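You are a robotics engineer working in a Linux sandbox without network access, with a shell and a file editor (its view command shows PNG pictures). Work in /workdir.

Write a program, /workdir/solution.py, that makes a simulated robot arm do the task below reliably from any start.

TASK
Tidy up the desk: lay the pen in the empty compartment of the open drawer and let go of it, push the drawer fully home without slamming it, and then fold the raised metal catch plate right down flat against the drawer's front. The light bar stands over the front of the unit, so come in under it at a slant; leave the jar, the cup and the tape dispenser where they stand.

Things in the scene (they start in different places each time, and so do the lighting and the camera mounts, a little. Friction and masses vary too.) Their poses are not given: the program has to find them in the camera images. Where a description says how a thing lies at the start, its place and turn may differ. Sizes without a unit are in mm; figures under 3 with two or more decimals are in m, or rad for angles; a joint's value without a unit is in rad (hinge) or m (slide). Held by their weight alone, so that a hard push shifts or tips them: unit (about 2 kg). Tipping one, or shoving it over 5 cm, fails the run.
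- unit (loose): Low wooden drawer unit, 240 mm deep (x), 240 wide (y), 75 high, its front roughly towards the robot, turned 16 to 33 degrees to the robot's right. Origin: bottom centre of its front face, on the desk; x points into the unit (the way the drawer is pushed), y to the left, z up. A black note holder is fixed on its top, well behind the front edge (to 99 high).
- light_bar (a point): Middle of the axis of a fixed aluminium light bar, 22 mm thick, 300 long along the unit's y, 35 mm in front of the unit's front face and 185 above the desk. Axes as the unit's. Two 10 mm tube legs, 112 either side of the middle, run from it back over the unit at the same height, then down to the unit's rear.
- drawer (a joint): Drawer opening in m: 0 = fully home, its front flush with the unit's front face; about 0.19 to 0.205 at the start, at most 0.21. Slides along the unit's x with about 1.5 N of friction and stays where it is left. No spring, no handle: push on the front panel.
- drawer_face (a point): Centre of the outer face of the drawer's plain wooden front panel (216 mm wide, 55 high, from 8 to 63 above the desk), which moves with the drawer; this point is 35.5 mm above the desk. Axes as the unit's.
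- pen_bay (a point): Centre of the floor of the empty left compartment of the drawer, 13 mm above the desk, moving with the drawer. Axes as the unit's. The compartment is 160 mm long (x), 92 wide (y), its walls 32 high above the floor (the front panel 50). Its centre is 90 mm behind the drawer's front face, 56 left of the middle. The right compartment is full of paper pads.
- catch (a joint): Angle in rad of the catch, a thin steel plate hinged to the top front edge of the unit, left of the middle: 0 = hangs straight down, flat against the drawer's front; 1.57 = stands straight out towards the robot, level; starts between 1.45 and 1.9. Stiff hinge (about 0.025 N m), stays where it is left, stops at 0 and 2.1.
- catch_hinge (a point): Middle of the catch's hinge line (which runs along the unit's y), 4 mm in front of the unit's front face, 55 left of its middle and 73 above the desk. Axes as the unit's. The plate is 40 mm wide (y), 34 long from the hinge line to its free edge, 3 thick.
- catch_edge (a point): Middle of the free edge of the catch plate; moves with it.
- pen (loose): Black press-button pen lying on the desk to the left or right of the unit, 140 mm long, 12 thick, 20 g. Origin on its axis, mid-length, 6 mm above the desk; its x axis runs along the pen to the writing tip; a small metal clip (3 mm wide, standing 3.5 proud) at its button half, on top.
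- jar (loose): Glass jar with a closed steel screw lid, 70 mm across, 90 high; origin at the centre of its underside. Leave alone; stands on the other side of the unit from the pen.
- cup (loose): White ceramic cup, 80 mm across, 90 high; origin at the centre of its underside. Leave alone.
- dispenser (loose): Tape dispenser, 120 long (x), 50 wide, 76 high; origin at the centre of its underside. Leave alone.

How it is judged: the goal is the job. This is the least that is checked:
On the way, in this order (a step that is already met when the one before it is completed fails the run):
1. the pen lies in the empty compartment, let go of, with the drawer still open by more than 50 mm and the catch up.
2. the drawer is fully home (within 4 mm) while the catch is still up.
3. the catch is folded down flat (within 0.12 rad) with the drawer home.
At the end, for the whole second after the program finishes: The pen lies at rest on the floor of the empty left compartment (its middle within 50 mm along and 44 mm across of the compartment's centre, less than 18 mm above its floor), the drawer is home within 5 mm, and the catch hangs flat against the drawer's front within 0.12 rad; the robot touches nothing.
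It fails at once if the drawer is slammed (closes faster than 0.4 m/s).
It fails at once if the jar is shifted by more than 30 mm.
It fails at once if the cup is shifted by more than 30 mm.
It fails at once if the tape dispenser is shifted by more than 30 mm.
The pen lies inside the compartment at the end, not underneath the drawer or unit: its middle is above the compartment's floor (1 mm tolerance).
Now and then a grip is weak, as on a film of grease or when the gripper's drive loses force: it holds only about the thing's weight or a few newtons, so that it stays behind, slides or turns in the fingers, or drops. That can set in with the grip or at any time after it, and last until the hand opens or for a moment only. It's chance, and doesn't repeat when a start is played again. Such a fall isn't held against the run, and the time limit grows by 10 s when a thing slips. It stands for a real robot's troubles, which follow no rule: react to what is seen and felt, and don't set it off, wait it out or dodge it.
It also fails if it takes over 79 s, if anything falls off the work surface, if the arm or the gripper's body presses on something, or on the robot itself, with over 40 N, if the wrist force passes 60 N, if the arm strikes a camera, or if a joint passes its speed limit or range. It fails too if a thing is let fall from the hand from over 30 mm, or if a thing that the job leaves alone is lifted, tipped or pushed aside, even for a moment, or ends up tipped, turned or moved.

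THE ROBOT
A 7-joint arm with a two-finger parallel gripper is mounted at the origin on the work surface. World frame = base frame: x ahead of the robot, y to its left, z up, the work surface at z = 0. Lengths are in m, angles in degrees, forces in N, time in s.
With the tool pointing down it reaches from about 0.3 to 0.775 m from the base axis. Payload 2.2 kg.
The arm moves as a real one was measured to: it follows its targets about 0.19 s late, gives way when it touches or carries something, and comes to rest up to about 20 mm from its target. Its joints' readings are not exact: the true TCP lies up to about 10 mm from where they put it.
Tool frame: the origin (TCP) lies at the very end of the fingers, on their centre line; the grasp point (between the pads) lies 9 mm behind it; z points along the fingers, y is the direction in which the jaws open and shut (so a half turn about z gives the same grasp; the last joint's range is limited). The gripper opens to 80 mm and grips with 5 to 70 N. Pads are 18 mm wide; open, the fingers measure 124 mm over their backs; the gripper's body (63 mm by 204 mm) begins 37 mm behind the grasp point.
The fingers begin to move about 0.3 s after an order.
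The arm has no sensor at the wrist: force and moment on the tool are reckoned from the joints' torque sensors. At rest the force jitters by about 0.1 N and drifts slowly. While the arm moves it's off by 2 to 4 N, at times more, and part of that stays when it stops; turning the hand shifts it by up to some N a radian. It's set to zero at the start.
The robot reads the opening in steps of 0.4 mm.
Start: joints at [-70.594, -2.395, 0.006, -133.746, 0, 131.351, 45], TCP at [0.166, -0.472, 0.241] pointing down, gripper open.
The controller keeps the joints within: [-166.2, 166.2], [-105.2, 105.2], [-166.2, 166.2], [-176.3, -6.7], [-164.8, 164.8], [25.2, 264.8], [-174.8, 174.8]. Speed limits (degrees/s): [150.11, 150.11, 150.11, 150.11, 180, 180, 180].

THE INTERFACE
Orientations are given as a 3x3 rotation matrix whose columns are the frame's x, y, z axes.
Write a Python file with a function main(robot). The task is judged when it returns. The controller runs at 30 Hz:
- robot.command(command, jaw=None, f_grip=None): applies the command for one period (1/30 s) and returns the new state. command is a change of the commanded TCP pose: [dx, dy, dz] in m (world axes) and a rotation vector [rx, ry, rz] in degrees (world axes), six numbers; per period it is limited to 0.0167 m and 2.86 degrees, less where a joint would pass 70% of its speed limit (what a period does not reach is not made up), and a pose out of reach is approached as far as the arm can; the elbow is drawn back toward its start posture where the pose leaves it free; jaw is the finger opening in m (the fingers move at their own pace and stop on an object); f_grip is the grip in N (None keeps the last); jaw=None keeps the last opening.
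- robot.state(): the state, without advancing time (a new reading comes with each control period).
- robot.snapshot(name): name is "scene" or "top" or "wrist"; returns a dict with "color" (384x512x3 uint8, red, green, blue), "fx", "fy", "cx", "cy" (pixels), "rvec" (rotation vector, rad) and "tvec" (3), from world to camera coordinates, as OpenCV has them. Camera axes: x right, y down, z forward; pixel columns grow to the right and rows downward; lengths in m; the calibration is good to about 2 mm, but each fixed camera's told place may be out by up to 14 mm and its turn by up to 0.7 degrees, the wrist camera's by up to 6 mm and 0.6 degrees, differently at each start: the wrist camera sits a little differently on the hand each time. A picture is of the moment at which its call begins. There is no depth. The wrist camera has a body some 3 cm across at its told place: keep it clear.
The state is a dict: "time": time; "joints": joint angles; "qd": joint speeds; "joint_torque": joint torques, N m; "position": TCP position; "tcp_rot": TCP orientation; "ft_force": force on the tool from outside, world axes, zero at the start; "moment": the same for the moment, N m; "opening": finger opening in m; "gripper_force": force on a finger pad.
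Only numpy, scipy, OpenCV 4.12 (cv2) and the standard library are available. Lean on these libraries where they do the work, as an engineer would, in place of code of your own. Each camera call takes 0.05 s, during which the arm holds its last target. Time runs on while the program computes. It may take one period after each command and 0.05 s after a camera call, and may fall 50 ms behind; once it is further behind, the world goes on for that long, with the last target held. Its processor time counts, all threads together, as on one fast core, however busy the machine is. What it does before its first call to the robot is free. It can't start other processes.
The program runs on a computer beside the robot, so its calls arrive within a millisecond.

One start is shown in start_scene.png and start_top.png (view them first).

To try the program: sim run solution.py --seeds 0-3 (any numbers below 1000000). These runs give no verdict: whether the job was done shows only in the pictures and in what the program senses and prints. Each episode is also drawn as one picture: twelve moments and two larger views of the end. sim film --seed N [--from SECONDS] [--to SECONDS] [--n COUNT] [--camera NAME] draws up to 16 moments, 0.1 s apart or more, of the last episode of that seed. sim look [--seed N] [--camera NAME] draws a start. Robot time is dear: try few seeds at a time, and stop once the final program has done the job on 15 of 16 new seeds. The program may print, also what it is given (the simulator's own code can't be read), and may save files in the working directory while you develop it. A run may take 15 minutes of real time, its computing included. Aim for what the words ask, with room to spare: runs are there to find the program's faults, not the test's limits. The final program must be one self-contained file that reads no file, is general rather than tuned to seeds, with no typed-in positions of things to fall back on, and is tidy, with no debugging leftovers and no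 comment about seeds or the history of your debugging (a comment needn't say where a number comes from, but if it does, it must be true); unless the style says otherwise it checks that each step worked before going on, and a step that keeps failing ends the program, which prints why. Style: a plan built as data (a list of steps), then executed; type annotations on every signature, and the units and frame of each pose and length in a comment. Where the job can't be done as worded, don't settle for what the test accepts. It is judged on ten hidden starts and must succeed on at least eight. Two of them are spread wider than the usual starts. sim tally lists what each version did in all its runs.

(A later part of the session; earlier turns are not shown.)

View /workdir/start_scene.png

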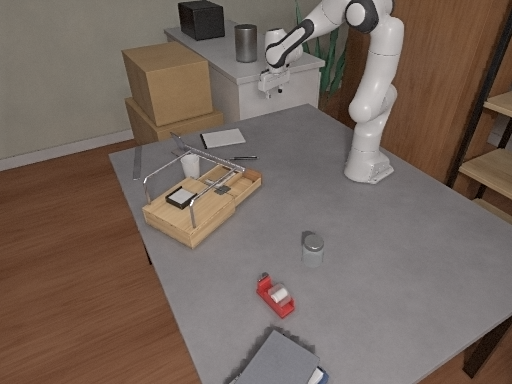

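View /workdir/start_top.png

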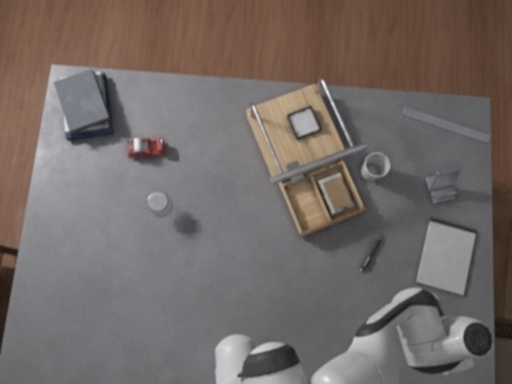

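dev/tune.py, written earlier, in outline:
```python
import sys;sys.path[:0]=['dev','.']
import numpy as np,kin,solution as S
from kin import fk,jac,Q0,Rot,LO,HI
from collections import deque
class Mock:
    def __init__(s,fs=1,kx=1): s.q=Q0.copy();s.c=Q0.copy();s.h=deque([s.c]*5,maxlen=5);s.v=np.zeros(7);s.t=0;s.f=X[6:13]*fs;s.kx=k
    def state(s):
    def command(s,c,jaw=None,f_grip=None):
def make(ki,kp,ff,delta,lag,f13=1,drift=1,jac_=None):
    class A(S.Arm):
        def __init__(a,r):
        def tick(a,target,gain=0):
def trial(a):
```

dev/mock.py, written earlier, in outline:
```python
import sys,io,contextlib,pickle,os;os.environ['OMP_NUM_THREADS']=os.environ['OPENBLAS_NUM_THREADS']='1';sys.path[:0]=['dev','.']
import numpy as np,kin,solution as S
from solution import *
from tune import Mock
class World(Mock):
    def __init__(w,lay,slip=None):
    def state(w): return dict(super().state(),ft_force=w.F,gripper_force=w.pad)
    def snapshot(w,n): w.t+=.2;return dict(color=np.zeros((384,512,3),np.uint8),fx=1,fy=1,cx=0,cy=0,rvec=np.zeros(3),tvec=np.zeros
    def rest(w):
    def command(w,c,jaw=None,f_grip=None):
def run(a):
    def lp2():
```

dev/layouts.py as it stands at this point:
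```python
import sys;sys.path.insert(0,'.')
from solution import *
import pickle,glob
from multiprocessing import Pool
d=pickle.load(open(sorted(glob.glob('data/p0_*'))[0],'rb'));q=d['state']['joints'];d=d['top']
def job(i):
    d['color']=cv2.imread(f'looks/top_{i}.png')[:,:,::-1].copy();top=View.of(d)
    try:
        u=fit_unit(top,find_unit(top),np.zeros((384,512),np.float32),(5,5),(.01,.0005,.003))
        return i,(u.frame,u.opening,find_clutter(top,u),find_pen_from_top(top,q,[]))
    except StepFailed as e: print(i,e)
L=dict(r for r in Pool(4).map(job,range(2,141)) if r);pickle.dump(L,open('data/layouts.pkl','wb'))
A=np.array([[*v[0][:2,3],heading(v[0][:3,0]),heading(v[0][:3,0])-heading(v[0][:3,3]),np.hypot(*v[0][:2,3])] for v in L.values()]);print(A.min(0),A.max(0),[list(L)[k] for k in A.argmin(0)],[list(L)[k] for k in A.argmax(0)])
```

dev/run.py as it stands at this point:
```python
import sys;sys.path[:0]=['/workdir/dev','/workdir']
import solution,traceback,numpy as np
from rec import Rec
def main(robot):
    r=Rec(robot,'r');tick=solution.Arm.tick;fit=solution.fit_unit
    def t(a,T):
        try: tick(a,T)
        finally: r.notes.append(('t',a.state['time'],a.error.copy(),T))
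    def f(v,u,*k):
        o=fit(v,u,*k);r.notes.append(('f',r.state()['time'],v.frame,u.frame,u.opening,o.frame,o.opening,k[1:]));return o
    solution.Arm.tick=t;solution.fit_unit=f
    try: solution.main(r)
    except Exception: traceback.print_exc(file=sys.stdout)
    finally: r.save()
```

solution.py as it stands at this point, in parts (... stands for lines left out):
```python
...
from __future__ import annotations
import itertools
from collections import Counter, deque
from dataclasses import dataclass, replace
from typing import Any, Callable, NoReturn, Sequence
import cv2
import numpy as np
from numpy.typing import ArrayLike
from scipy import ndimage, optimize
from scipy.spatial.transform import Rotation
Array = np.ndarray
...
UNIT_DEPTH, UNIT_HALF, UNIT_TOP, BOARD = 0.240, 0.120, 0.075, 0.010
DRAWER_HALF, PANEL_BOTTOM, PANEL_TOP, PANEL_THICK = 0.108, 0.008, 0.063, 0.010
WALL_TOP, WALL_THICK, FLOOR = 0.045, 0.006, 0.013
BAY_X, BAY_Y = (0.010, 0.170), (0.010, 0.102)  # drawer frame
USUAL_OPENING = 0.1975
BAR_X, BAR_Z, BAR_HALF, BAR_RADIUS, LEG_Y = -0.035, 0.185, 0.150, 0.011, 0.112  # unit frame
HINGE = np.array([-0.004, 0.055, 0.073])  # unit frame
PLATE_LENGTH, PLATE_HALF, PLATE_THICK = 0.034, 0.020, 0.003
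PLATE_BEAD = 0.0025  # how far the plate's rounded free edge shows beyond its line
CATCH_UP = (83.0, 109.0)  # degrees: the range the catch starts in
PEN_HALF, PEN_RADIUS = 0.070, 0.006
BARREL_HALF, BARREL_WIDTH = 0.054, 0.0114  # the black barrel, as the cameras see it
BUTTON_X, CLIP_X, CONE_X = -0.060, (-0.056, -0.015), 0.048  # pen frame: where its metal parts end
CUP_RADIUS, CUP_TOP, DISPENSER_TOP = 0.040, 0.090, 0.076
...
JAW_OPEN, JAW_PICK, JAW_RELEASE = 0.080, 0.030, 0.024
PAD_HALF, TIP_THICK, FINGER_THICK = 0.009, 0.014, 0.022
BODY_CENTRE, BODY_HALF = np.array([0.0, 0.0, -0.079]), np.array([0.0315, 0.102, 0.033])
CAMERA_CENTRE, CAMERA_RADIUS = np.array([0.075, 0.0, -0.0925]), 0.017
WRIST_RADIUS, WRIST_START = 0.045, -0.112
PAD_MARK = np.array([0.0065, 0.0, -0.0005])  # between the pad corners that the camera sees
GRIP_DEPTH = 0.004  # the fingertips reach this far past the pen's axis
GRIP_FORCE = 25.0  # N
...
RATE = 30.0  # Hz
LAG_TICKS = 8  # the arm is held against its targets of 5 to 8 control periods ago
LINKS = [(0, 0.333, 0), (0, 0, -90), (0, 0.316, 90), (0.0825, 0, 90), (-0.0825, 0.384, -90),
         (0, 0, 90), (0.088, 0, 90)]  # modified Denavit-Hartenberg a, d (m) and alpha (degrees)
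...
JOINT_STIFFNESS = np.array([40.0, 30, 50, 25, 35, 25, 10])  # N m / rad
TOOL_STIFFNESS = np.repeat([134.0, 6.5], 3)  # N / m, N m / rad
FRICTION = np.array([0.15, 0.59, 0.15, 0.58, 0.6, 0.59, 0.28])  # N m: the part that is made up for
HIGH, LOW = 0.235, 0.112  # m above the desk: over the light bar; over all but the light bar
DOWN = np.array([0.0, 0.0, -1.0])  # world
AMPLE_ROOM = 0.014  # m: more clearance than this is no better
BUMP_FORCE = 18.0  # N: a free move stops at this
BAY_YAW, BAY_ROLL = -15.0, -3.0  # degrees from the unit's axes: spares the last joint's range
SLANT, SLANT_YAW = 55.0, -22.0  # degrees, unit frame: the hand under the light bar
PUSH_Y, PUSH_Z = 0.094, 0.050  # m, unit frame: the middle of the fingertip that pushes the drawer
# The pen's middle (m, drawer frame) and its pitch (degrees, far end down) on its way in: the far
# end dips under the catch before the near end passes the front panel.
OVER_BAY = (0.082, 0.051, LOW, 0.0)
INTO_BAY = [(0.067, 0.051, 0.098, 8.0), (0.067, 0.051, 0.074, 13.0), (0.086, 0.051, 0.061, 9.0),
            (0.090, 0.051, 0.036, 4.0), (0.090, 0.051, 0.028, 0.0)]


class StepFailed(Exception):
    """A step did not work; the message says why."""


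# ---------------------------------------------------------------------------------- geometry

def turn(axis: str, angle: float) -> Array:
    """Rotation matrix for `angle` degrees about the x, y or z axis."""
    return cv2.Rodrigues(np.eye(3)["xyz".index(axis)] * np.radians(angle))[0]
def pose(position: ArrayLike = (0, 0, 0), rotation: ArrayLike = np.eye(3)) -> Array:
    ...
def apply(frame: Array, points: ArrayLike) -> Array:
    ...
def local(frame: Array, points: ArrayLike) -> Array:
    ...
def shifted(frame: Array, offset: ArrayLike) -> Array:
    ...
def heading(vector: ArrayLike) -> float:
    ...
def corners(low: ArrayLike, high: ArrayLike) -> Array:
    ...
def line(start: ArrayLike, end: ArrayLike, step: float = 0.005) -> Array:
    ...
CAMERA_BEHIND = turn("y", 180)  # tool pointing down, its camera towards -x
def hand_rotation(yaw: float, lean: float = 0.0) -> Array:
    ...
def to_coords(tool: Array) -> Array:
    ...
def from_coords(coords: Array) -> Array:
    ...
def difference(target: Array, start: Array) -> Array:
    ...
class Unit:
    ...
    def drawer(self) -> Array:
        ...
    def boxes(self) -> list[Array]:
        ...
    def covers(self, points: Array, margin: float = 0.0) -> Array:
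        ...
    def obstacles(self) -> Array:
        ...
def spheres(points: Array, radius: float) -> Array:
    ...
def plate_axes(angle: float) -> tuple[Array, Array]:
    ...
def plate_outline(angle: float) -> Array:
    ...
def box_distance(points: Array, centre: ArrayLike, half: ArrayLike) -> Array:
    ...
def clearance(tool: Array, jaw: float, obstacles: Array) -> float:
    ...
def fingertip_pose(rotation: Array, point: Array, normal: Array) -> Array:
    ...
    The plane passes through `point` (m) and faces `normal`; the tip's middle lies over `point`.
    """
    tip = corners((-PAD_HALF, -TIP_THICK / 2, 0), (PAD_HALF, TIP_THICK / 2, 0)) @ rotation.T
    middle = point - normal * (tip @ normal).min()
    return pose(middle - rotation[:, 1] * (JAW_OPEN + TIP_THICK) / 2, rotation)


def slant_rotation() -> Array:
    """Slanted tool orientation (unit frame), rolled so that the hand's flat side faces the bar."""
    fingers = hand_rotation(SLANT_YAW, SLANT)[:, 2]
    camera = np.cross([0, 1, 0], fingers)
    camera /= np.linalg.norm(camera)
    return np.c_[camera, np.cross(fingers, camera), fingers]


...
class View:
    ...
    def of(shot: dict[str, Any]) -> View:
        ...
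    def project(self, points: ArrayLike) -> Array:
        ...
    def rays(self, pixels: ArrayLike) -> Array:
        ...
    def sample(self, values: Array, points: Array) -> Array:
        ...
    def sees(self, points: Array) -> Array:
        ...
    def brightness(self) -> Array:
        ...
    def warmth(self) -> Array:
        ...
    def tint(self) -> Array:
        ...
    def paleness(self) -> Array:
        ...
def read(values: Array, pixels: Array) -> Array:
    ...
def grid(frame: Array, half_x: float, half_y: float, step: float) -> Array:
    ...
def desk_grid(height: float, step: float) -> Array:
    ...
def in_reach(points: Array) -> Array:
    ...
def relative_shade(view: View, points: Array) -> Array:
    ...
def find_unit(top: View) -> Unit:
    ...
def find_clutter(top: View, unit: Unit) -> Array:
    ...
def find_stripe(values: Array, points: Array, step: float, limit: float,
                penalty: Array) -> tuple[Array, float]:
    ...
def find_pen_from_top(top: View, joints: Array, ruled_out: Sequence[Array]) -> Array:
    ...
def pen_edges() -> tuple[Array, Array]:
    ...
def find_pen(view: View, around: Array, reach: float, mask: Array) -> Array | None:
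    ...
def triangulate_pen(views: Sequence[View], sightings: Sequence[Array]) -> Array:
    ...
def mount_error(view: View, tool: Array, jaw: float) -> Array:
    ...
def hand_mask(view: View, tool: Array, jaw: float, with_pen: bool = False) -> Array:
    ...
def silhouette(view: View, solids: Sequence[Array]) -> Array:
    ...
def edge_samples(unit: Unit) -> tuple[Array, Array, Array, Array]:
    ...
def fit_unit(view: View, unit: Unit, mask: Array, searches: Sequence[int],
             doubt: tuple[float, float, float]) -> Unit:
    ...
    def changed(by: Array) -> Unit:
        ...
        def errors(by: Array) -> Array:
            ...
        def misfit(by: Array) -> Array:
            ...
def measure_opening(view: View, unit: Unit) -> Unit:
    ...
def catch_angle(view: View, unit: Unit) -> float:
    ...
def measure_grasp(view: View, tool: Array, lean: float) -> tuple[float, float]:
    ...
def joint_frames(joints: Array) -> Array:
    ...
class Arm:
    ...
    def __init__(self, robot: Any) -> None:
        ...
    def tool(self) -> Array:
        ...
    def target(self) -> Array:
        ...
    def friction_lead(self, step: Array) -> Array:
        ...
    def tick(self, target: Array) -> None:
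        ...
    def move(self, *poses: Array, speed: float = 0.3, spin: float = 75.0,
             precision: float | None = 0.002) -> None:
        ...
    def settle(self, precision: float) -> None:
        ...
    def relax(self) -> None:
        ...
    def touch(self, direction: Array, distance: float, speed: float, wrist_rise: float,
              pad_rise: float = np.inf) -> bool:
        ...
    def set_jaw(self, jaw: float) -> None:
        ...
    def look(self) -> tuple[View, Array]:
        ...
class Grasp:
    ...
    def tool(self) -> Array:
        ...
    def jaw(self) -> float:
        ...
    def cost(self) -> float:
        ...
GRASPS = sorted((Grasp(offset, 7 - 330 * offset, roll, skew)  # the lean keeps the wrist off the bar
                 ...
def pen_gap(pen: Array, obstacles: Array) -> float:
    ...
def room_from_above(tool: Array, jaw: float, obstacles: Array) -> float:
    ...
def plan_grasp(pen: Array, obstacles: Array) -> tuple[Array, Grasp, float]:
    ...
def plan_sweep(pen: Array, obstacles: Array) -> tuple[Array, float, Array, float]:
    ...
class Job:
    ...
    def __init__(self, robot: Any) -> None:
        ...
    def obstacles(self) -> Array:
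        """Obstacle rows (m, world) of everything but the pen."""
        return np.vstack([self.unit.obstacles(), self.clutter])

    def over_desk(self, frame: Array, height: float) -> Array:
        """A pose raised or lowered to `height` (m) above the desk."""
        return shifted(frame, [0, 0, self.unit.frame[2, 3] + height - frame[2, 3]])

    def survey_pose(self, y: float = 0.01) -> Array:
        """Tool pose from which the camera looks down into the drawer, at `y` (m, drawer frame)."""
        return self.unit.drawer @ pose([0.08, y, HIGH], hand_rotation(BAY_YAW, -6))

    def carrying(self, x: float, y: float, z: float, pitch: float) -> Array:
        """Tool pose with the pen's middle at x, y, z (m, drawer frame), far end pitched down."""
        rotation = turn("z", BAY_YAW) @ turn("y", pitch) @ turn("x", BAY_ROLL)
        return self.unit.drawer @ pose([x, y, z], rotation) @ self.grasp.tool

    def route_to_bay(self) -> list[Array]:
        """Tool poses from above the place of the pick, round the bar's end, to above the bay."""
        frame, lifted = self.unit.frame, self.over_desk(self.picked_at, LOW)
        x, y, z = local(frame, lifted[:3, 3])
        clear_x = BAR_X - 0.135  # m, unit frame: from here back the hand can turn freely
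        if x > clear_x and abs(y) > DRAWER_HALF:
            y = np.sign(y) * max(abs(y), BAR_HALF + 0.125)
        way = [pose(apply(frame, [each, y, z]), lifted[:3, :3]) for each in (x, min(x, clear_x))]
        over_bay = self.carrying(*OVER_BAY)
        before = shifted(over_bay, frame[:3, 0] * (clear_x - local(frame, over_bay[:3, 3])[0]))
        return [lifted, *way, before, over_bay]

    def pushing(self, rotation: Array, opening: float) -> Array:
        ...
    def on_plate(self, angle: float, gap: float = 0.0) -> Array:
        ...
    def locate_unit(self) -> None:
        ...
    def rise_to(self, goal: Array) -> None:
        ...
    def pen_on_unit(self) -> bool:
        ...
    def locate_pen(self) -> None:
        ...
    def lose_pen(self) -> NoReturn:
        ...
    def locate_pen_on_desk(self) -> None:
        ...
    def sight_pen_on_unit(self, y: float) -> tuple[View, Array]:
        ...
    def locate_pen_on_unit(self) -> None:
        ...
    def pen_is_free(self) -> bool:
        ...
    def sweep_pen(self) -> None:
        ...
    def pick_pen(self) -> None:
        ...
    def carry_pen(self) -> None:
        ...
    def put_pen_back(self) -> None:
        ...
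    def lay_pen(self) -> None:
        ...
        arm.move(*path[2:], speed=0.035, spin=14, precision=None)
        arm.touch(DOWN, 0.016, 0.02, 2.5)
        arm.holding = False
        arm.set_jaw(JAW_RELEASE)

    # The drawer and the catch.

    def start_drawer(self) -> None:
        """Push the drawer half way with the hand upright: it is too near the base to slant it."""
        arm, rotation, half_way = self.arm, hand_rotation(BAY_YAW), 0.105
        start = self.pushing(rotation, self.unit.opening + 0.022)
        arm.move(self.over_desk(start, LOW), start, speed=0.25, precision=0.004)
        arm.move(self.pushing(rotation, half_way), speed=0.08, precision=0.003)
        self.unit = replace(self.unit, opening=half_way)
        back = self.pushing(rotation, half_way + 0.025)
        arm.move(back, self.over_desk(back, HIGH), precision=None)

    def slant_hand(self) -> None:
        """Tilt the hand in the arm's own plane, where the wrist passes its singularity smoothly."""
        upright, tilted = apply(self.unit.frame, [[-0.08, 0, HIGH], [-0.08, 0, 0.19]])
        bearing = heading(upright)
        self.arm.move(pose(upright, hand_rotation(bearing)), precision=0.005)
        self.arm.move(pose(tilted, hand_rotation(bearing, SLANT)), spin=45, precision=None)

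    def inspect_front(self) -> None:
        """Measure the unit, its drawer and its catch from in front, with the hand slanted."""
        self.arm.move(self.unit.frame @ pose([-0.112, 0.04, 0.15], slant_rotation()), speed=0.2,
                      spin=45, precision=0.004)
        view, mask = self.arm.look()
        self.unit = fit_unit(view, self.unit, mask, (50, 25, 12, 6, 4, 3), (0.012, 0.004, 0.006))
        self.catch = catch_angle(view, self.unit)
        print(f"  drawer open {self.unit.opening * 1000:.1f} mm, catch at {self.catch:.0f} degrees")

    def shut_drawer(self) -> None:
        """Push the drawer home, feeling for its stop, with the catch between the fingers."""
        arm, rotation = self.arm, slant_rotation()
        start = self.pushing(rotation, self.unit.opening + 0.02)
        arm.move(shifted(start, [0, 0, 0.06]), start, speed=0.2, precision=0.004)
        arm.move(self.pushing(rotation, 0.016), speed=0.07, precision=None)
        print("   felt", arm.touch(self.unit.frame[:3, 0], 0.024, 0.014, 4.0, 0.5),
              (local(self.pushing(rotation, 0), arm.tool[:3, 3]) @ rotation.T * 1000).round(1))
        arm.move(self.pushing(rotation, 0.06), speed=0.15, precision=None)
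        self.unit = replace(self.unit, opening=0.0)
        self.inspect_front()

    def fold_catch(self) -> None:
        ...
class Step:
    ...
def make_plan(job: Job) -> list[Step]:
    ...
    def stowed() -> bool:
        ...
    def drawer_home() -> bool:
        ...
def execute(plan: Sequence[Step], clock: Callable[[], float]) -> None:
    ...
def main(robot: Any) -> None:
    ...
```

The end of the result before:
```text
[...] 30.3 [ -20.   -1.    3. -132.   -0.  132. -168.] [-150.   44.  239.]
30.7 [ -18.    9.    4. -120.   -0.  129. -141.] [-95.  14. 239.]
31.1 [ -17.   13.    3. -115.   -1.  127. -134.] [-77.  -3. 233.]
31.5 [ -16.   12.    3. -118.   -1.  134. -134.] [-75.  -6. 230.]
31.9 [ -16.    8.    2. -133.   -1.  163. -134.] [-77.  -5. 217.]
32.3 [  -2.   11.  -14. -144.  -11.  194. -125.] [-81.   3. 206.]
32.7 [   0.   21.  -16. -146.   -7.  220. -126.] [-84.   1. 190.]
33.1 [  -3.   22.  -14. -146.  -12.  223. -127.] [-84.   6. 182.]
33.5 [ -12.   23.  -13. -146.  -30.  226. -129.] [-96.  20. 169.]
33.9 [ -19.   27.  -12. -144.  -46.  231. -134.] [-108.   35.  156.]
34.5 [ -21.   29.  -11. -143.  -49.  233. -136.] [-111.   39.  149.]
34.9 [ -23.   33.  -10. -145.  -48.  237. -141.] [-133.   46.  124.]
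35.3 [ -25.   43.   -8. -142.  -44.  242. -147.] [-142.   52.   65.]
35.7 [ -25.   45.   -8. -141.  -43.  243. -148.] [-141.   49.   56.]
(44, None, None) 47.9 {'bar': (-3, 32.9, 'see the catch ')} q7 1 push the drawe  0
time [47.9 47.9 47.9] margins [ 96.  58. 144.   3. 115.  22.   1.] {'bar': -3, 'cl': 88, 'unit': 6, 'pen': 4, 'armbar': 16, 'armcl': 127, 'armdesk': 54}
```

```bash
cd /workdir && python3 - <<'E'
import sys;sys.path[:0]=['.','dev']
from solution import *
import pickle,glob
np.set_printoptions(precision=0,suppress=True,linewidth=170)
L=pickle.load(open('data/layouts.pkl','rb'))
im=np.full((1000,1400,3),255,np.uint8);P=lambda p:(int(700-p[1]*1500),int(350-p[0]*1500))
for i,(U,o,cl,p) in L.items():
    q=local(U,cl[:,:3])
    for r in q[cl[:,2]>.068]: cv2.circle(im,P(r),0,(0,0,255) if r[2]<.075 else (200,0,0))
    n=q[(q[:,0]<0)&(q[:,0]>-.25)&(q[:,1]>0)]
    if len(n) and n[:,1].min()<.19: print(i,n[n[:,1].argmin()]*1e3,n[:,2].max()*1e3)
cv2.rectangle(im,P((0,.12)),P((.24,-.12)),(0,0,0));cv2.rectangle(im,P((-.2,.108)),P((0,-.108)),(0,0,0))
for op in (0,.125):
    T=fingertip_pose(slant_rotation(),np.array([-op,PUSH_Y,PUSH_Z]),np.array([-1.,0,0]));B=apply(T,corners(BODY_CENTRE-BODY_HALF,BODY_CENTRE+BODY_HALF));cv2.polylines(im,[cv2.convexHull(np.array([P(b) for b in B]))],True,(0,160,0),2)
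print(B*1e3)
cv2.imwrite('pics/m.png',im)
from tune import Mock
for f in sorted(glob.glob('data/r_*')):
    log,_,_=pickle.load(open(f,'rb'));m=Mock();out=[]
    for c,j,s in log: out.append(np.r_[m.command(c,j)['joints']-s['joints']])
    print(np.abs(out).max(0))
E
```

View /workdir/pics/m.png

```text
24 [-23. 171.  85.] 85.04501645100801
87 [-46. 180.   5.] 85.03720112496184
138 [-62. 178.  85.] 85.06276330451612
[[-235.  -13.  167.]
 [-185.  -34.  129.]
 [-185.  181.  129.]
 [-135.  160.   91.]
 [-273.  -13.  117.]
 [-223.  -34.   79.]
 [-223.  181.   79.]
 [-173.  160.   41.]]
[6.6 2.  7.4 1.2 2.8 1.7 6.1]
[4.7 2.2 5.3 1.3 2.8 1.3 4.1]
[4.1 2.1 4.5 1.1 1.4 1.4 2.5]
```

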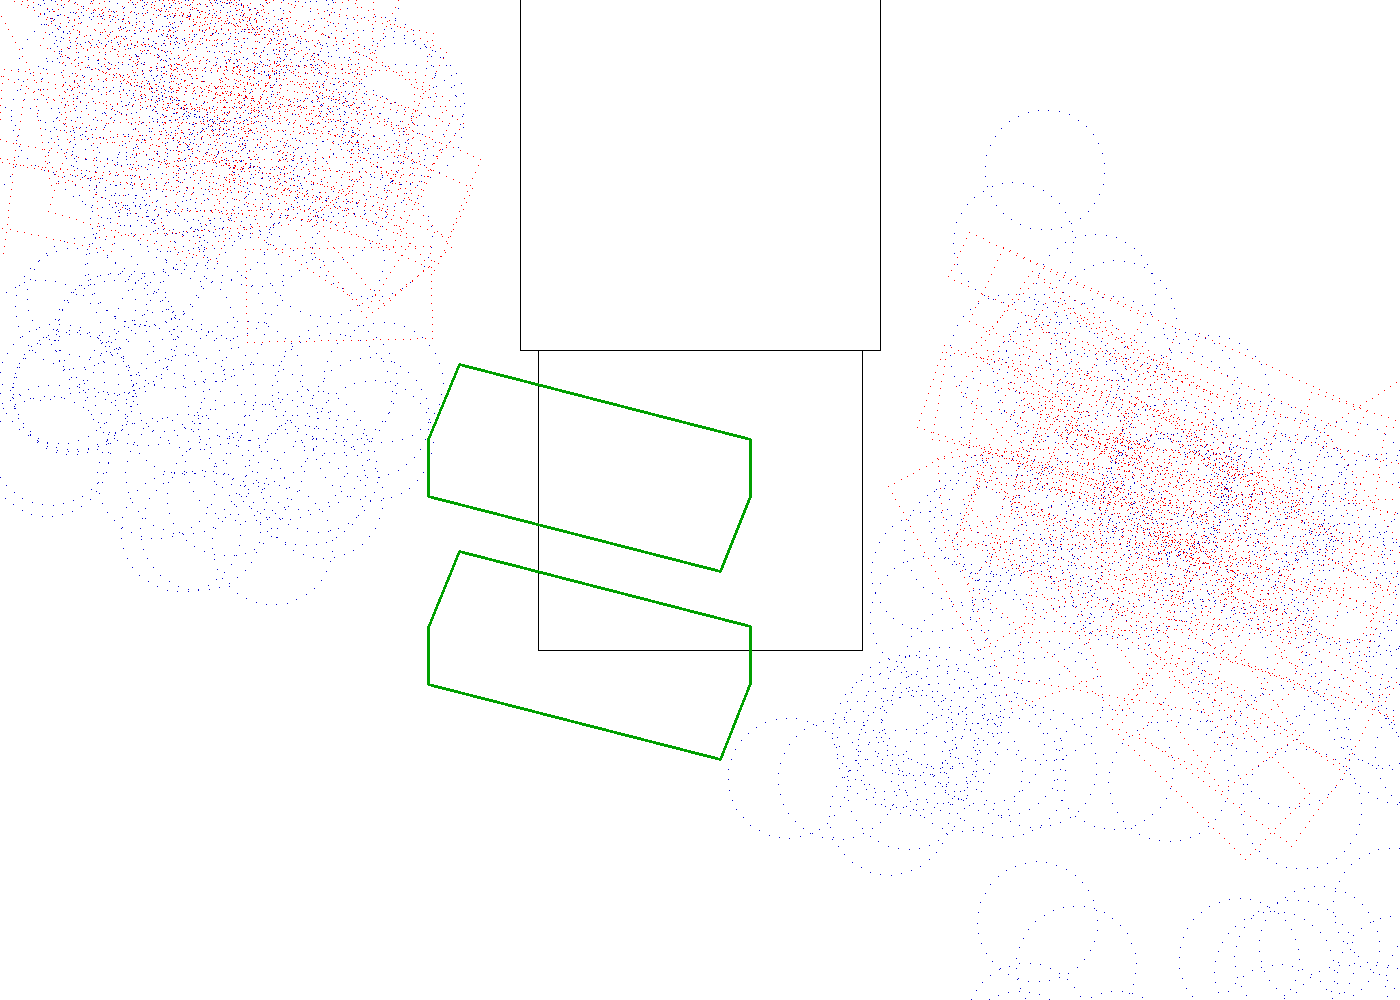

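```bash
cd /workdir && cat > dev/cl4.py <<'E'
import sys;sys.path[:0]=['.','dev']
import solution
from solution import *
C=corners(BODY_CENTRE-BODY_HALF,BODY_CENTRE+BODY_HALF);E=np.vstack([line(a,b,.002) for a,b in itertools.combinations(C,2) if np.count_nonzero(a-b)==1])
O=[spheres(np.vstack([line(*plate_outline(a)[i:i+2],.002) for i in range(3)]),.002) for a in (83,109)]
for sl,yw,ro,py in itertools.product((55,),(-17,-21),(0,-6,-12,6),(.094,.088,.084)):
    solution.SLANT,solution.SLANT_YAW=sl,yw;R=slant_rotation()@turn('z',ro)
    T=fingertip_pose(R,np.array([0,py,.05]),np.array([-1.,0,0]));B=apply(T,E)
    tip=corners((-PAD_HALF,.04,0),(PAD_HALF,.054,0));tp=apply(T,tip);lead=tp[tp[:,0].argmax()]
    print(sl,yw,ro,py,'catch',[round(min(clearance(shifted(T,[0,d,0]),.08,o) for d in(-.004,0,.004))*1e3,1) for o in O],'ymax',round(B[B[:,2]<.093,1].max()*1e3),'xmax',round(B[:,0].max()*1e3),'zmin',round(B[:,2].min()*1e3),'cam',round(apply(T,CAMERA_CENTRE)[2]*1e3-17),(lead*1e3).round())
E
python3 dev/cl4.py
```

```text
55 -17 0 0.094 catch [10.7, 5.0] ymax 174 xmax -13 zmin 43 cam 32 [  0. 101.  56.]
55 -17 0 0.088 catch [5.1, 3.5] ymax 168 xmax -13 zmin 43 cam 32 [ 0. 95. 56.]
55 -17 0 0.084 catch [1.4, 2.6] ymax 164 xmax -13 zmin 43 cam 32 [ 0. 91. 56.]
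55 -17 -6 0.094 catch [11.5, 4.7] ymax 173 xmax -16 zmin 39 cam 38 [  0. 102.  56.]
55 -17 -6 0.088 catch [5.9, 3.3] ymax 167 xmax -16 zmin 39 cam 38 [ 0. 96. 56.]
55 -17 -6 0.084 catch [2.1, 2.3] ymax 163 xmax -16 zmin 39 cam 38 [ 0. 92. 56.]
55 -17 -12 0.094 catch [11.9, 4.5] ymax 172 xmax -19 zmin 36 cam 43 [  0. 102.  55.]
55 -17 -12 0.088 catch [6.8, 3.0] ymax 166 xmax -19 zmin 36 cam 43 [ 0. 96. 55.]
55 -17 -12 0.084 catch [3.0, 2.1] ymax 162 xmax -19 zmin 36 cam 43 [ 0. 92. 55.]
55 -17 6 0.094 catch [10.1, 5.1] ymax 177 xmax -11 zmin 48 cam 27 [  0. 100.  57.]
55 -17 6 0.088 catch [4.4, 3.7] ymax 171 xmax -11 zmin 48 cam 27 [ 0. 94. 57.]
55 -17 6 0.084 catch [0.7, 2.7] ymax 167 xmax -11 zmin 48 cam 27 [ 0. 90. 57.]
55 -21 0 0.094 catch [11.5, 6.6] ymax 179 xmax -10 zmin 41 cam 34 [  0. 101.  56.]
55 -21 0 0.088 catch [6.0, 4.8] ymax 173 xmax -10 zmin 41 cam 34 [ 0. 95. 56.]
55 -21 0 0.084 catch [2.4, 3.7] ymax 169 xmax -10 zmin 41 cam 34 [ 0. 91. 56.]
55 -21 -6 0.094 catch [12.3, 6.4] ymax 178 xmax -13 zmin 38 cam 40 [  0. 102.  55.]
55 -21 -6 0.088 catch [6.8, 4.6] ymax 172 xmax -13 zmin 38 cam 40 [ 0. 96. 55.]
55 -21 -6 0.084 catch [3.1, 3.5] ymax 168 xmax -13 zmin 38 cam 40 [ 0. 92. 55.]
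55 -21 -12 0.094 catch [13.1, 6.2] ymax 178 xmax -16 zmin 34 cam 46 [  0. 102.  54.]
55 -21 -12 0.088 catch [7.6, 4.4] ymax 172 xmax -16 zmin 34 cam 46 [ 0. 96. 54.]
55 -21 -12 0.084 catch [4.0, 3.2] ymax 168 xmax -16 zmin 34 cam 46 [ 0. 92. 54.]
55 -21 6 0.094 catch [10.8, 6.7] ymax 182 xmax -8 zmin 46 cam 29 [  0. 100.  57.]
55 -21 6 0.088 catch [5.4, 5.0] ymax 176 xmax -8 zmin 46 cam 29 [ 0. 94. 57.]
55 -21 6 0.084 catch [1.7, 3.8] ymax 172 xmax -8 zmin 46 cam 29 [ 0. 90. 57.]
```

```bash
cd /workdir && python3 - <<'E'
s=open('solution.py').read()
def rep(a,b,n=1):
    global s
    assert s.count(a)==n,(s.count(a),a)
    s=s.replace(a,b)
def between(a,b,new):
    global s
    i=s.index(a);j=s.index(b,i);s=s[:i]+new+s[j:]
rep("SLANT, SLANT_YAW = 55.0, -22.0","SLANT, SLANT_YAW = 55.0, -19.0")
rep("PUSH_Y, PUSH_Z = 0.094, 0.050","PUSH_Y, PUSH_Z = 0.093, 0.050")
rep("BAY_YAW, BAY_ROLL = -15.0, -3.0  # degrees from the unit's axes: spares the last joint's range\n",
"BAY_YAW, BAY_ROLL = -15.0, -3.0  # degrees, unit frame: the pen's far end passes beside the catch\nMOST_YAW = 33.0  # degrees left of the arm's plane: as far as the last joint turns the upright hand\n")
between("    def survey_pose(","    def route_to_bay",'''    def hand_yaw(self, x: float, y: float) -> float:
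        """The yaw (degrees, unit frame) for the upright hand over x, y (m, drawer frame)."""
        bearing = heading(apply(self.unit.drawer, [x, y, 0])) - heading(self.unit.frame[:3, 0])
        return min(BAY_YAW, bearing + MOST_YAW)

    def survey_pose(self, y: float = 0.01) -> Array:
        """Tool pose from which the camera looks down into the drawer, at `y` (m, drawer frame)."""
        return self.unit.drawer @ pose([0.08, y, HIGH], hand_rotation(self.hand_yaw(0.08, y), -6))

    def carrying(self, x: float, y: float, z: float, pitch: float) -> Array:
        """Tool pose with the pen's middle at x, y, z (m, drawer frame), far end pitched down."""
        yaw = self.hand_yaw(0.06, y)
        if z > PANEL_TOP:  # up here, more yaw swings the hand's body towards the light bar
            x -= BODY_HALF[1] * np.radians(BAY_YAW - yaw)
        rotation = turn("z", yaw) @ turn("y", pitch) @ turn("x", BAY_ROLL)
        return self.unit.drawer @ pose([x, y, z], rotation) @ self.grasp.tool

''')
between("    def start_drawer(","    def inspect_front",'''    def start_drawer(self) -> None:
        """Push the drawer half way with the hand upright: it is too near the base to slant it."""
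        arm, yaw, half_way = self.arm, self.hand_yaw(-0.05, 0.05), HW
        start = self.pushing(hand_rotation(yaw), self.unit.opening + 0.022)
        arm.move(self.over_desk(start, LOW), start, speed=0.25, precision=0.004)
        arm.move(self.pushing(hand_rotation(yaw, HL), half_way), speed=0.08, precision=0.005)
        self.unit = replace(self.unit, opening=half_way)
        arm.move(self.pushing(hand_rotation(yaw, HL), half_way + 0.03), speed=0.2, precision=None)

    def slant_hand(self) -> None:
        """Tilt the hand low and in the arm's own plane, where the wrist straightens smoothly."""
        upright, tilted = apply(self.unit.frame, [SA, SB])
        self.arm.move(pose(upright, hand_rotation(heading(upright), HL)), speed=0.2, precision=0.005)
        self.arm.move(pose(tilted, hand_rotation(heading(tilted), ST)), spin=SS, precision=None)

''')
rep("\n\nclass StepFailed","\nHW,HL,SA,SB,ST,SS=.09,5,[-.16,.04,.085],[-.13,.04,.09],45,40\n\nclass StepFailed")
open('solution.py','w').write(s)
E
cat > dev/slant.py <<'E'
import sys;sys.path[:0]=['dev','.']
from mock import *
def one(a):
    (ux,uy,yaw,fs),par=a;S.HW,S.HL,S.SA,S.SB,S.ST,S.SS=par
    w=World((pose([ux,uy,0],turn('z',yaw)),.2,np.empty((0,4)),pose([0,.5,0])));w.f=w.f*fs;job=Job(w);job.unit=Unit(w.U,.2);S.fit_unit=lambda *k:Unit(w.U,w.op);S.catch_angle=lambda *k:100;S.hand_mask=lambda *k:None
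    with contextlib.redirect_stdout(io.StringIO()):
        try: job.arm.move(job.survey_pose(),spin=80,precision=None);n=len(w.rec);t=w.t;job.start_drawer();job.slant_hand();k=len(w.rec);job.inspect_front();job.shut_drawer();ok=1
        except StepFailed as e: ok=0;k=len(w.rec)
    Q=np.degrees([r[1] for r in w.rec[n:]]);O=job.unit.obstacles();bar=O[O[:,3]>0]
    def pan(r):
        u=Unit(w.U,r[3]);return clearance(kin.fk(r[1])[-1],.08,spheres(apply(u.drawer,line((0,-.108,.063),(0,.108,.063))),0))
    return ok,np.abs(Q[:k-n,4]).max(),np.abs(Q[:,4]).max(),Q[:,3].min()+176.3,264.8-Q[:,5].max(),Q[:,6].min()+174.8,1e3*min(clearance(kin.fk(r[1])[-1],.08,bar) for r in w.rec[n:]),w.t-t,1e3*min(pan(r) for r in w.rec[k-14:k+10])
if __name__=='__main__':
    from multiprocessing import Pool
    C=[(*L[i][0][:2,3],heading(L[i][0][:3,0]),fs) for i,fs in zip((9,81,88,100,128,47,48,26,44,60,129,75,82,62,4,58),(1,.8,1.25)*6)]+[(.52,-.16,34,1),(.6,-.18,37,1),(.51,0,20,1),(.72,.2,12,1)]
    for par in eval(sys.argv[1]):
        R=np.array(Pool(4).map(one,[(c,par) for c in C]));print(par,'ok',R[:,0].sum(),'\n  q5 tilt',R[:,1].round(),'\n  q5',R[:,2].round(),'\n  q4',R[:,3].round(),'\n  q6',R[:,4].round(),'\n  q7',R[:,5].round(),'\n  bar',R[:,6].round(),'t',R[:,7].mean().round(1),'panel',R[:,8].min().round())
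E
python3 dev/slant.py "[(.09,5,[-.16,.04,.085],[-.13,.04,.09],45,40),(.085,8,[-.15,.04,.06],[-.13,.04,.07],40,40)]" | sed 's/\. / /g'
```

```text
(0.09, 5, [-0.16, 0.04, 0.085], [-0.13, 0.04, 0.09], 45, 40) ok 19.0 
  q5 tilt [ 6  4  5  5  5  6  7  9  6 10  9 11  8  7  8  8 12  6  2 11.] 
  q5 [48 27  5  5  5 15 17 44 54 50 51 40  8 22 36 32 72 79  2 54.] 
  q4 [17 16 14 16 14 14 13 11 25 10 13  7 31 16 16 16 11 25 -0 40.] 
  q6 [22 16 13 15 13 15 15 16 29 18 20 13 26 19 23 22 26 33 87 46.] 
  q7 [ 7 11 28 27 27 30 30  4  8  4  4  4 29 30 28 29  2  6 26 20.] 
  bar [20 26 26 26 26 26 26 21 18 18 19 21 26 25 26 26  9  9 68 26.] t 14.2 panel 5.0
(0.085, 8, [-0.15, 0.04, 0.06], [-0.13, 0.04, 0.07], 40, 40) ok 19.0 
  q5 tilt [ 6  5  5  5  5  6  7 10  6 10  9 11  8  8 11 10 10  6  2 11.] 
  q5 [48 27  5  5  5 15 17 44 54 50 51 40  8 22 36 32 71 79  2 53.] 
  q4 [18 16 14 16 14 14 13 11 27 10 14  7 31 16 16 16 13 27 -0 40.] 
  q6 [22 16 14 15 14 16 16 16 29 17 20 12 27 20 24 22 25 33 87 47.] 
  q7 [ 7 11 28 27 27 30 30  4  8  4  4  4 29 30 28 29  2  6 26 23.] 
  bar [17 26 26 26 26 26 26 20 15 16 16 21 26 26 26 26  6  5 68 26.] t 13.9 panel -1.0
```

```bash
cd /workdir && sed -i 's/start = self.pushing(hand_rotation(yaw), self.unit.opening + 0.022)/start = self.pushing(hand_rotation(yaw, -12), self.unit.opening + 0.022)/' solution.py && sed -i "s/'panel',R\[:,8\].min().round()/'\\\\n  panel',R[:,8].round()/" dev/slant.py && python3 dev/slant.py "[(.09,5,[-.168,.04,.09],[-.135,.04,.105],45,40)]" | sed 's/\. / /g'
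```

```text
(0.09, 5, [-0.168, 0.04, 0.09], [-0.135, 0.04, 0.105], 45, 40) ok 19.0 
  q5 tilt [14 13  8  8  8  4  5 15 14 15 14 24  9  5  6  6 14 12  8  9.] 
  q5 [49 27  8  8  8 15 17 44 54 50 51 40  9 22 36 32 72 79  8 54.] 
  q4 [15 15 15 17 15 16 15  9 24  8 12  6 31 18 18 18  9 23 -0 40.] 
  q6 [22 16 13 15 13 15 15 17 29 19 20 16 26 19 23 21 26 33  1 46.] 
  q7 [10 20 29 27 27 30 30 11 12 10 10  4 29 30 28 29 10 11 31 20.] 
  bar [20 26 26 26 26 26 26 20 19 19 19 21 26 26 26 26 12 12 26 26.] t 14.6 
  panel [35 38 48 46 45 54 53 34 34 34 34 36 48 55 59 58 32 33 40 57.]
```

```bash
cd /workdir && sed -i 's/start = self.pushing(rotation, self.unit.opening + 0.02)/start = self.pushing(rotation, self.unit.opening + 0.017)/' solution.py && python3 dev/slant.py "[(.075,8,[-.16,.04,.085],[-.12,.04,.10],45,40)]" | sed 's/\. / /g'
```

```text
(0.075, 8, [-0.16, 0.04, 0.085], [-0.12, 0.04, 0.1], 45, 40) ok 19.0 
  q5 tilt [14 13  8  8  8  5  6 15 14 15 14 16  9  6  7  7 14 12  9  9.] 
  q5 [49 27  8  8  8 15 18 44 54 51 51 40  9 22 36 32 71 79  9 55.] 
  q4 [17 17 16 18 16 17 17 11 25 10 13  8 32 21 20 21 11 25  1 43.] 
  q6 [22 17 16 17 16 18 18 16 29 17 20 12 29 21 25 24 25 33  1 48.] 
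  q7 [10 19 29 29 28 30 30 11 12 10 10 13 29 29 28 29 10 11 31 20.] 
  bar [13 19 18 18 18 19 19 14 13 13 13 14 18 19 19 19  4  3 19 18.] t 14.5 
  panel [31 35 45 44 42 51 51 30 30 30 30 32 46 52 58 57 28 28 25 54.]
```

```bash
cd /workdir && python3 - <<'E'
s=open('solution.py').read()
def rep(a,b,n=1):
    global s
    assert s.count(a)==n,(s.count(a),a)
    s=s.replace(a,b)
rep('''def slant_rotation() -> Array:
    """Slanted tool orientation (unit frame), rolled so that the hand's flat side faces the bar."""
    fingers = hand_rotation(SLANT_YAW, SLANT)[:, 2]''','''def slant_rotation(slant: float = SLANT) -> Array:
    """Tool orientation (unit frame) at `slant` (degrees), with its flat side facing the bar."""
    fingers = hand_rotation(SLANT_YAW, slant)[:, 2]''')
rep('''        start = self.pushing(rotation, self.unit.opening + 0.017)
        arm.move(shifted(start, [0, 0, 0.06]), start, speed=0.2, precision=0.004)
        arm.move(self.pushing(rotation, 0.016), speed=0.07, precision=None)
''','''        eased = SLANT - 130 * self.unit.opening  # far out, the full slant would cramp the elbow
        start = self.pushing(slant_rotation(eased), self.unit.opening + 0.02)
        arm.move(shifted(start, [0, 0, 0.05]), start, speed=0.2, spin=45, precision=0.004)
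        arm.move(self.pushing(rotation, 0.016), speed=0.07, precision=None)
''')
open('solution.py','w').write(s)
E
python3 dev/slant.py "[(.09,5,[-.168,.04,.09],[-.135,.04,.105],45,40)]" | sed 's/\. / /g'
```

```text
(0.09, 5, [-0.168, 0.04, 0.09], [-0.135, 0.04, 0.105], 45, 40) ok 20.0 
  q5 tilt [14 13  8  8  8  4  5 15 14 15 14 24  9  5  6  6 14 12  8  9.] 
  q5 [48 27  8  8  8 15 17 44 55 50 51 40  9 22 36 32 72 83  8 52.] 
  q4 [15 15 15 17 15 16 15  9 24  8 12  6 31 18 18 18  9 23 -0 40.] 
  q6 [24 21 21 22 20 23 23 19 31 20 22 16 33 26 29 28 26 33  4 52.] 
  q7 [10 20 26 25 25 29 30 11 12 10 10  7 29 29 28 29 10 11 30 24.] 
  bar [20 26 26 26 26 26 26 20 19 19 19 21 26 26 26 26 12 12 26 26.] t 14.8 
  panel [35 38 48 46 45 54 53 34 34 34 34 36 48 55 59 58 32 33 44 57.]
```

```bash
cd /workdir && python3 - <<'E'
s=open('solution.py').read()
def rep(a,b,n=1):
    global s
    assert s.count(a)==n,(s.count(a),a)
    s=s.replace(a,b)
def between(a,b,new):
    global s
    i=s.index(a);j=s.index(b,i);s=s[:i]+new+s[j:]
rep("\nHW,HL,SA,SB,ST,SS=.09,5,[-.16,.04,.085],[-.13,.04,.09],45,40\n\nclass StepFailed","\n\nclass StepFailed")
between("    def start_drawer(","    def inspect_front",'''    def start_drawer(self) -> None:
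        """Push the drawer half way with the hand upright: it is too near the base to slant it."""
        arm, yaw, half_way = self.arm, self.hand_yaw(-0.05, 0.05), 0.09
        start = self.pushing(hand_rotation(yaw, -12), self.unit.opening + 0.022)
        end = self.pushing(hand_rotation(yaw, 5), half_way)
        arm.move(self.over_desk(start, LOW), start, speed=0.25, precision=0.004)
        arm.move(end, speed=0.08, precision=0.005)
        self.unit = replace(self.unit, opening=half_way)
        arm.move(shifted(end, self.unit.frame[:3, 0] * -0.03), speed=0.2, precision=None)

    def slant_hand(self) -> None:
        """Tilt the hand low down and in the arm's own plane, where the wrist does not flip over."""
        upright, tilted = apply(self.unit.frame, [[-0.168, 0.04, 0.09], [-0.135, 0.04, 0.105]])
        self.arm.move(pose(upright, hand_rotation(heading(upright), 5)), speed=0.2, precision=0.005)
        self.arm.move(pose(tilted, hand_rotation(heading(tilted), 45)), spin=40, precision=None)

''')
open('solution.py','w').write(s)
E
python3 dev/mock.py "[(i,None,None) for i in L]" 2>&1 | sed 's/np.float64//g' | tail -60
```

```text
(4, None, None) 43.5 {'unit': (1, 10.5, 'grip the pen')} q4 18   0
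(22, None, None) 46.4 {'unit': (0, 21.9, 'lay the pen in')} q4 10   0
(26, None, None) 47.0 {} q4 1 carry the pen  0
(33, None, None) 47.8 {'unit': (0, 23.7, 'lay the pen in')} q7 24   0
(44, None, None) 45.9 {} q7 1 carry the pen  0
(51, None, None) 48.5 {'cl': (0, 28.4, 'push the drawe')} q4 13   0
(60, None, None) 47.4 {} q4 0 carry the pen  0
(61, None, None) 43.4 {'unit': (0, 18.9, 'lay the pen in')} q7 5   0
(63, None, None) 44.4 {'unit': (0, 20.3, 'lay the pen in')} q4 22   0
(64, None, None) 44.2 {} q7 1 grip the pen  0
(69, None, None) 44.9 {'unit': (0, 20.6, 'lay the pen in')} q7 24   0
(71, None, None) 11.0 {} q7 22     9.2 s  failed: grip the pen: there is no room for the hand round the pen 5
(75, None, None) 46.7 {} q4 1 carry the pen  0
(81, None, None) 59.1 {'cl': (-3, 14.0, 'make room roun'), 'unit': (0, 34.6, 'lay the pen in')} q4 15   0
(104, None, None) 45.2 {'unit': (0, 20.9, 'lay the pen in')} q4 21   0
(107, None, None) 45.7 {} q4 2 carry the pen  0
(113, None, None) 48.9 {'unit': (0, 24.6, 'lay the pen in')} q4 14   0
(120, None, None) 46.6 {} q4 0 carry the pen  0
(122, None, None) 42.6 {'pen': (0, 11.3, 'carry the pen')} q4 21   0
(123, None, None) 48.1 {'unit': (0, 23.6, 'lay the pen in')} q4 2 carry the pen  0
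(126, None, None) 38.2 {'cl': (-3, 20.9, 'make room roun')} q7 1 find the pen   13.7 s  failed: make room round the pen: the arm stays 13 mm from its target 5
(134, None, None) 46.5 {} q4 2 carry the pen  0
(138, None, None) 45.9 {'cl': (3, 36.6, 'push the drawe')} q7 26   0
(140, None, None) 43.6 {'cl': (4, 11.9, 'carry the pen')} q4 19   0
time [11.  45.5 59.5] margins [ 68.  48. 111.   0.  81.  14.   1.] {'bar': 10, 'cl': -3, 'unit': 0, 'pen': 0, 'armbar': 12, 'armcl': 21, 'armdesk': 50}
```

```bash
cd /workdir && cat > dev/lay.py <<'E'
import sys;sys.path[:0]=['.','dev']
from solution import *
import pickle,glob
L=pickle.load(open('data/layouts.pkl','rb'));d=pickle.load(open(sorted(glob.glob('data/p0_*'))[0],'rb'))['top'];ims=[]
for i in map(int,sys.argv[1:]):
    U,o,cl,p=L[i];d['color']=cv2.imread(f'looks/top_{i}.png');top=View.of(d);c=top.project(p[:3,3]).astype(int);K=5
    im=cv2.resize(d['color'],None,fx=K,fy=K,interpolation=cv2.INTER_CUBIC);O=np.vstack([Unit(U,o).obstacles(),cl])
    for x in top.project(cl[cl[:,2]>.068,:3]): cv2.circle(im,tuple((x*K+2).round().astype(int)),1,(255,0,255),-1)
    for x in top.project(apply(p,[[-.07,0,0],[.07,0,0]])): cv2.circle(im,tuple((x*K+2).round().astype(int)),4,(0,255,255),-1)
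    f,g,r=plan_grasp(p,O);a,jw,b,r2=plan_sweep(p,O);print(i,g,round(r*1e3),'sweep',round(r2*1e3),jw,round(np.degrees(np.arccos(-a[2,2]))),(local(U,p[:3,3])*1e3).round(),round(heading(p[:3,0])-heading(U[:3,0])))
    im=im[(c[1]-55)*K:(c[1]+55)*K,(c[0]-60)*K:(c[0]+60)*K].copy();cv2.putText(im,str(i),(5,30),0,1,(255,255,255),2);ims.append(im)
while len(ims)%3: ims.append(ims[0]*0)
cv2.imwrite('pics/m.png',np.vstack([np.hstack(ims[i:i+3]) for i in range(0,len(ims),3)]))
E
python3 dev/lay.py 71 126 81 122 140 64 15 118 129; python3 - <<'E'
import sys;sys.path[:0]=['/workdir','/workdir/dev']
import os;os.chdir('/workdir')
from mock import *
job=Job(World(L[22]));job.unit=Unit(pose([.65,0,0],turn('z',20)),.19);O=job.unit.obstacles()
for off in (.004,.015,.026,.038,.045):
    job.grasp=Grasp(off,7-330*min(off,.038));print(off,[round(clearance(job.carrying(*p),JAW_RELEASE,O)*1e3) for p in [OVER_BAY]+INTO_BAY+[(.09,.051,.019,0)]])
E
```

View /workdir/pics/m.png

```text
71 Grasp(offset=0.038, lean=-5.539999999999999, roll=0, skew=-26) -15 sweep 1 0.074 36 [ 86. 367.   6.] 104
126 Grasp(offset=0.038, lean=-5.539999999999999, roll=0, skew=26) -9 sweep 2 0.074 36 [-524. -159.    6.] 93
81 Grasp(offset=0.004, lean=5.68, roll=-8, skew=0) -21 sweep 2 0.05 24 [-143. -261.    6.] 40
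122 Grasp(offset=0.004, lean=5.68, roll=8, skew=0) 10 sweep -21 0.05 36 [-177. -185.    6.] 136
140 Grasp(offset=0.004, lean=5.68, roll=8, skew=0) 5 sweep 14 0.05 12 [-233. -219.    6.] 102
64 Grasp(offset=0.004, lean=5.68, roll=0, skew=0) 14 sweep 14 0.05 24 [-318.  -31.    6.] 156
15 Grasp(offset=0.004, lean=5.68, roll=8, skew=13) -5 sweep 12 0.05 24 [-253.  -90.    6.] 113
118 Grasp(offset=0.038, lean=-5.539999999999999, roll=-8, skew=26) 5 sweep 14 0.05 0 [ -2. 381.   6.] 73
129 Grasp(offset=0.015, lean=2.05, roll=-8, skew=0) -5 sweep 14 0.05 12 [-268.  -23.    6.] 82
0.004 [15, 20, 14, 8, 15, 10, 9]
0.015 [21, 25, 18, 11, 15, 10, 8]
0.026 [27, 29, 22, 13, 15, 8, 4]
0.038 [33, 34, 21, 16, 14, 6, 4]
0.045 [40, 39, 20, 18, 12, 4, 3]
```

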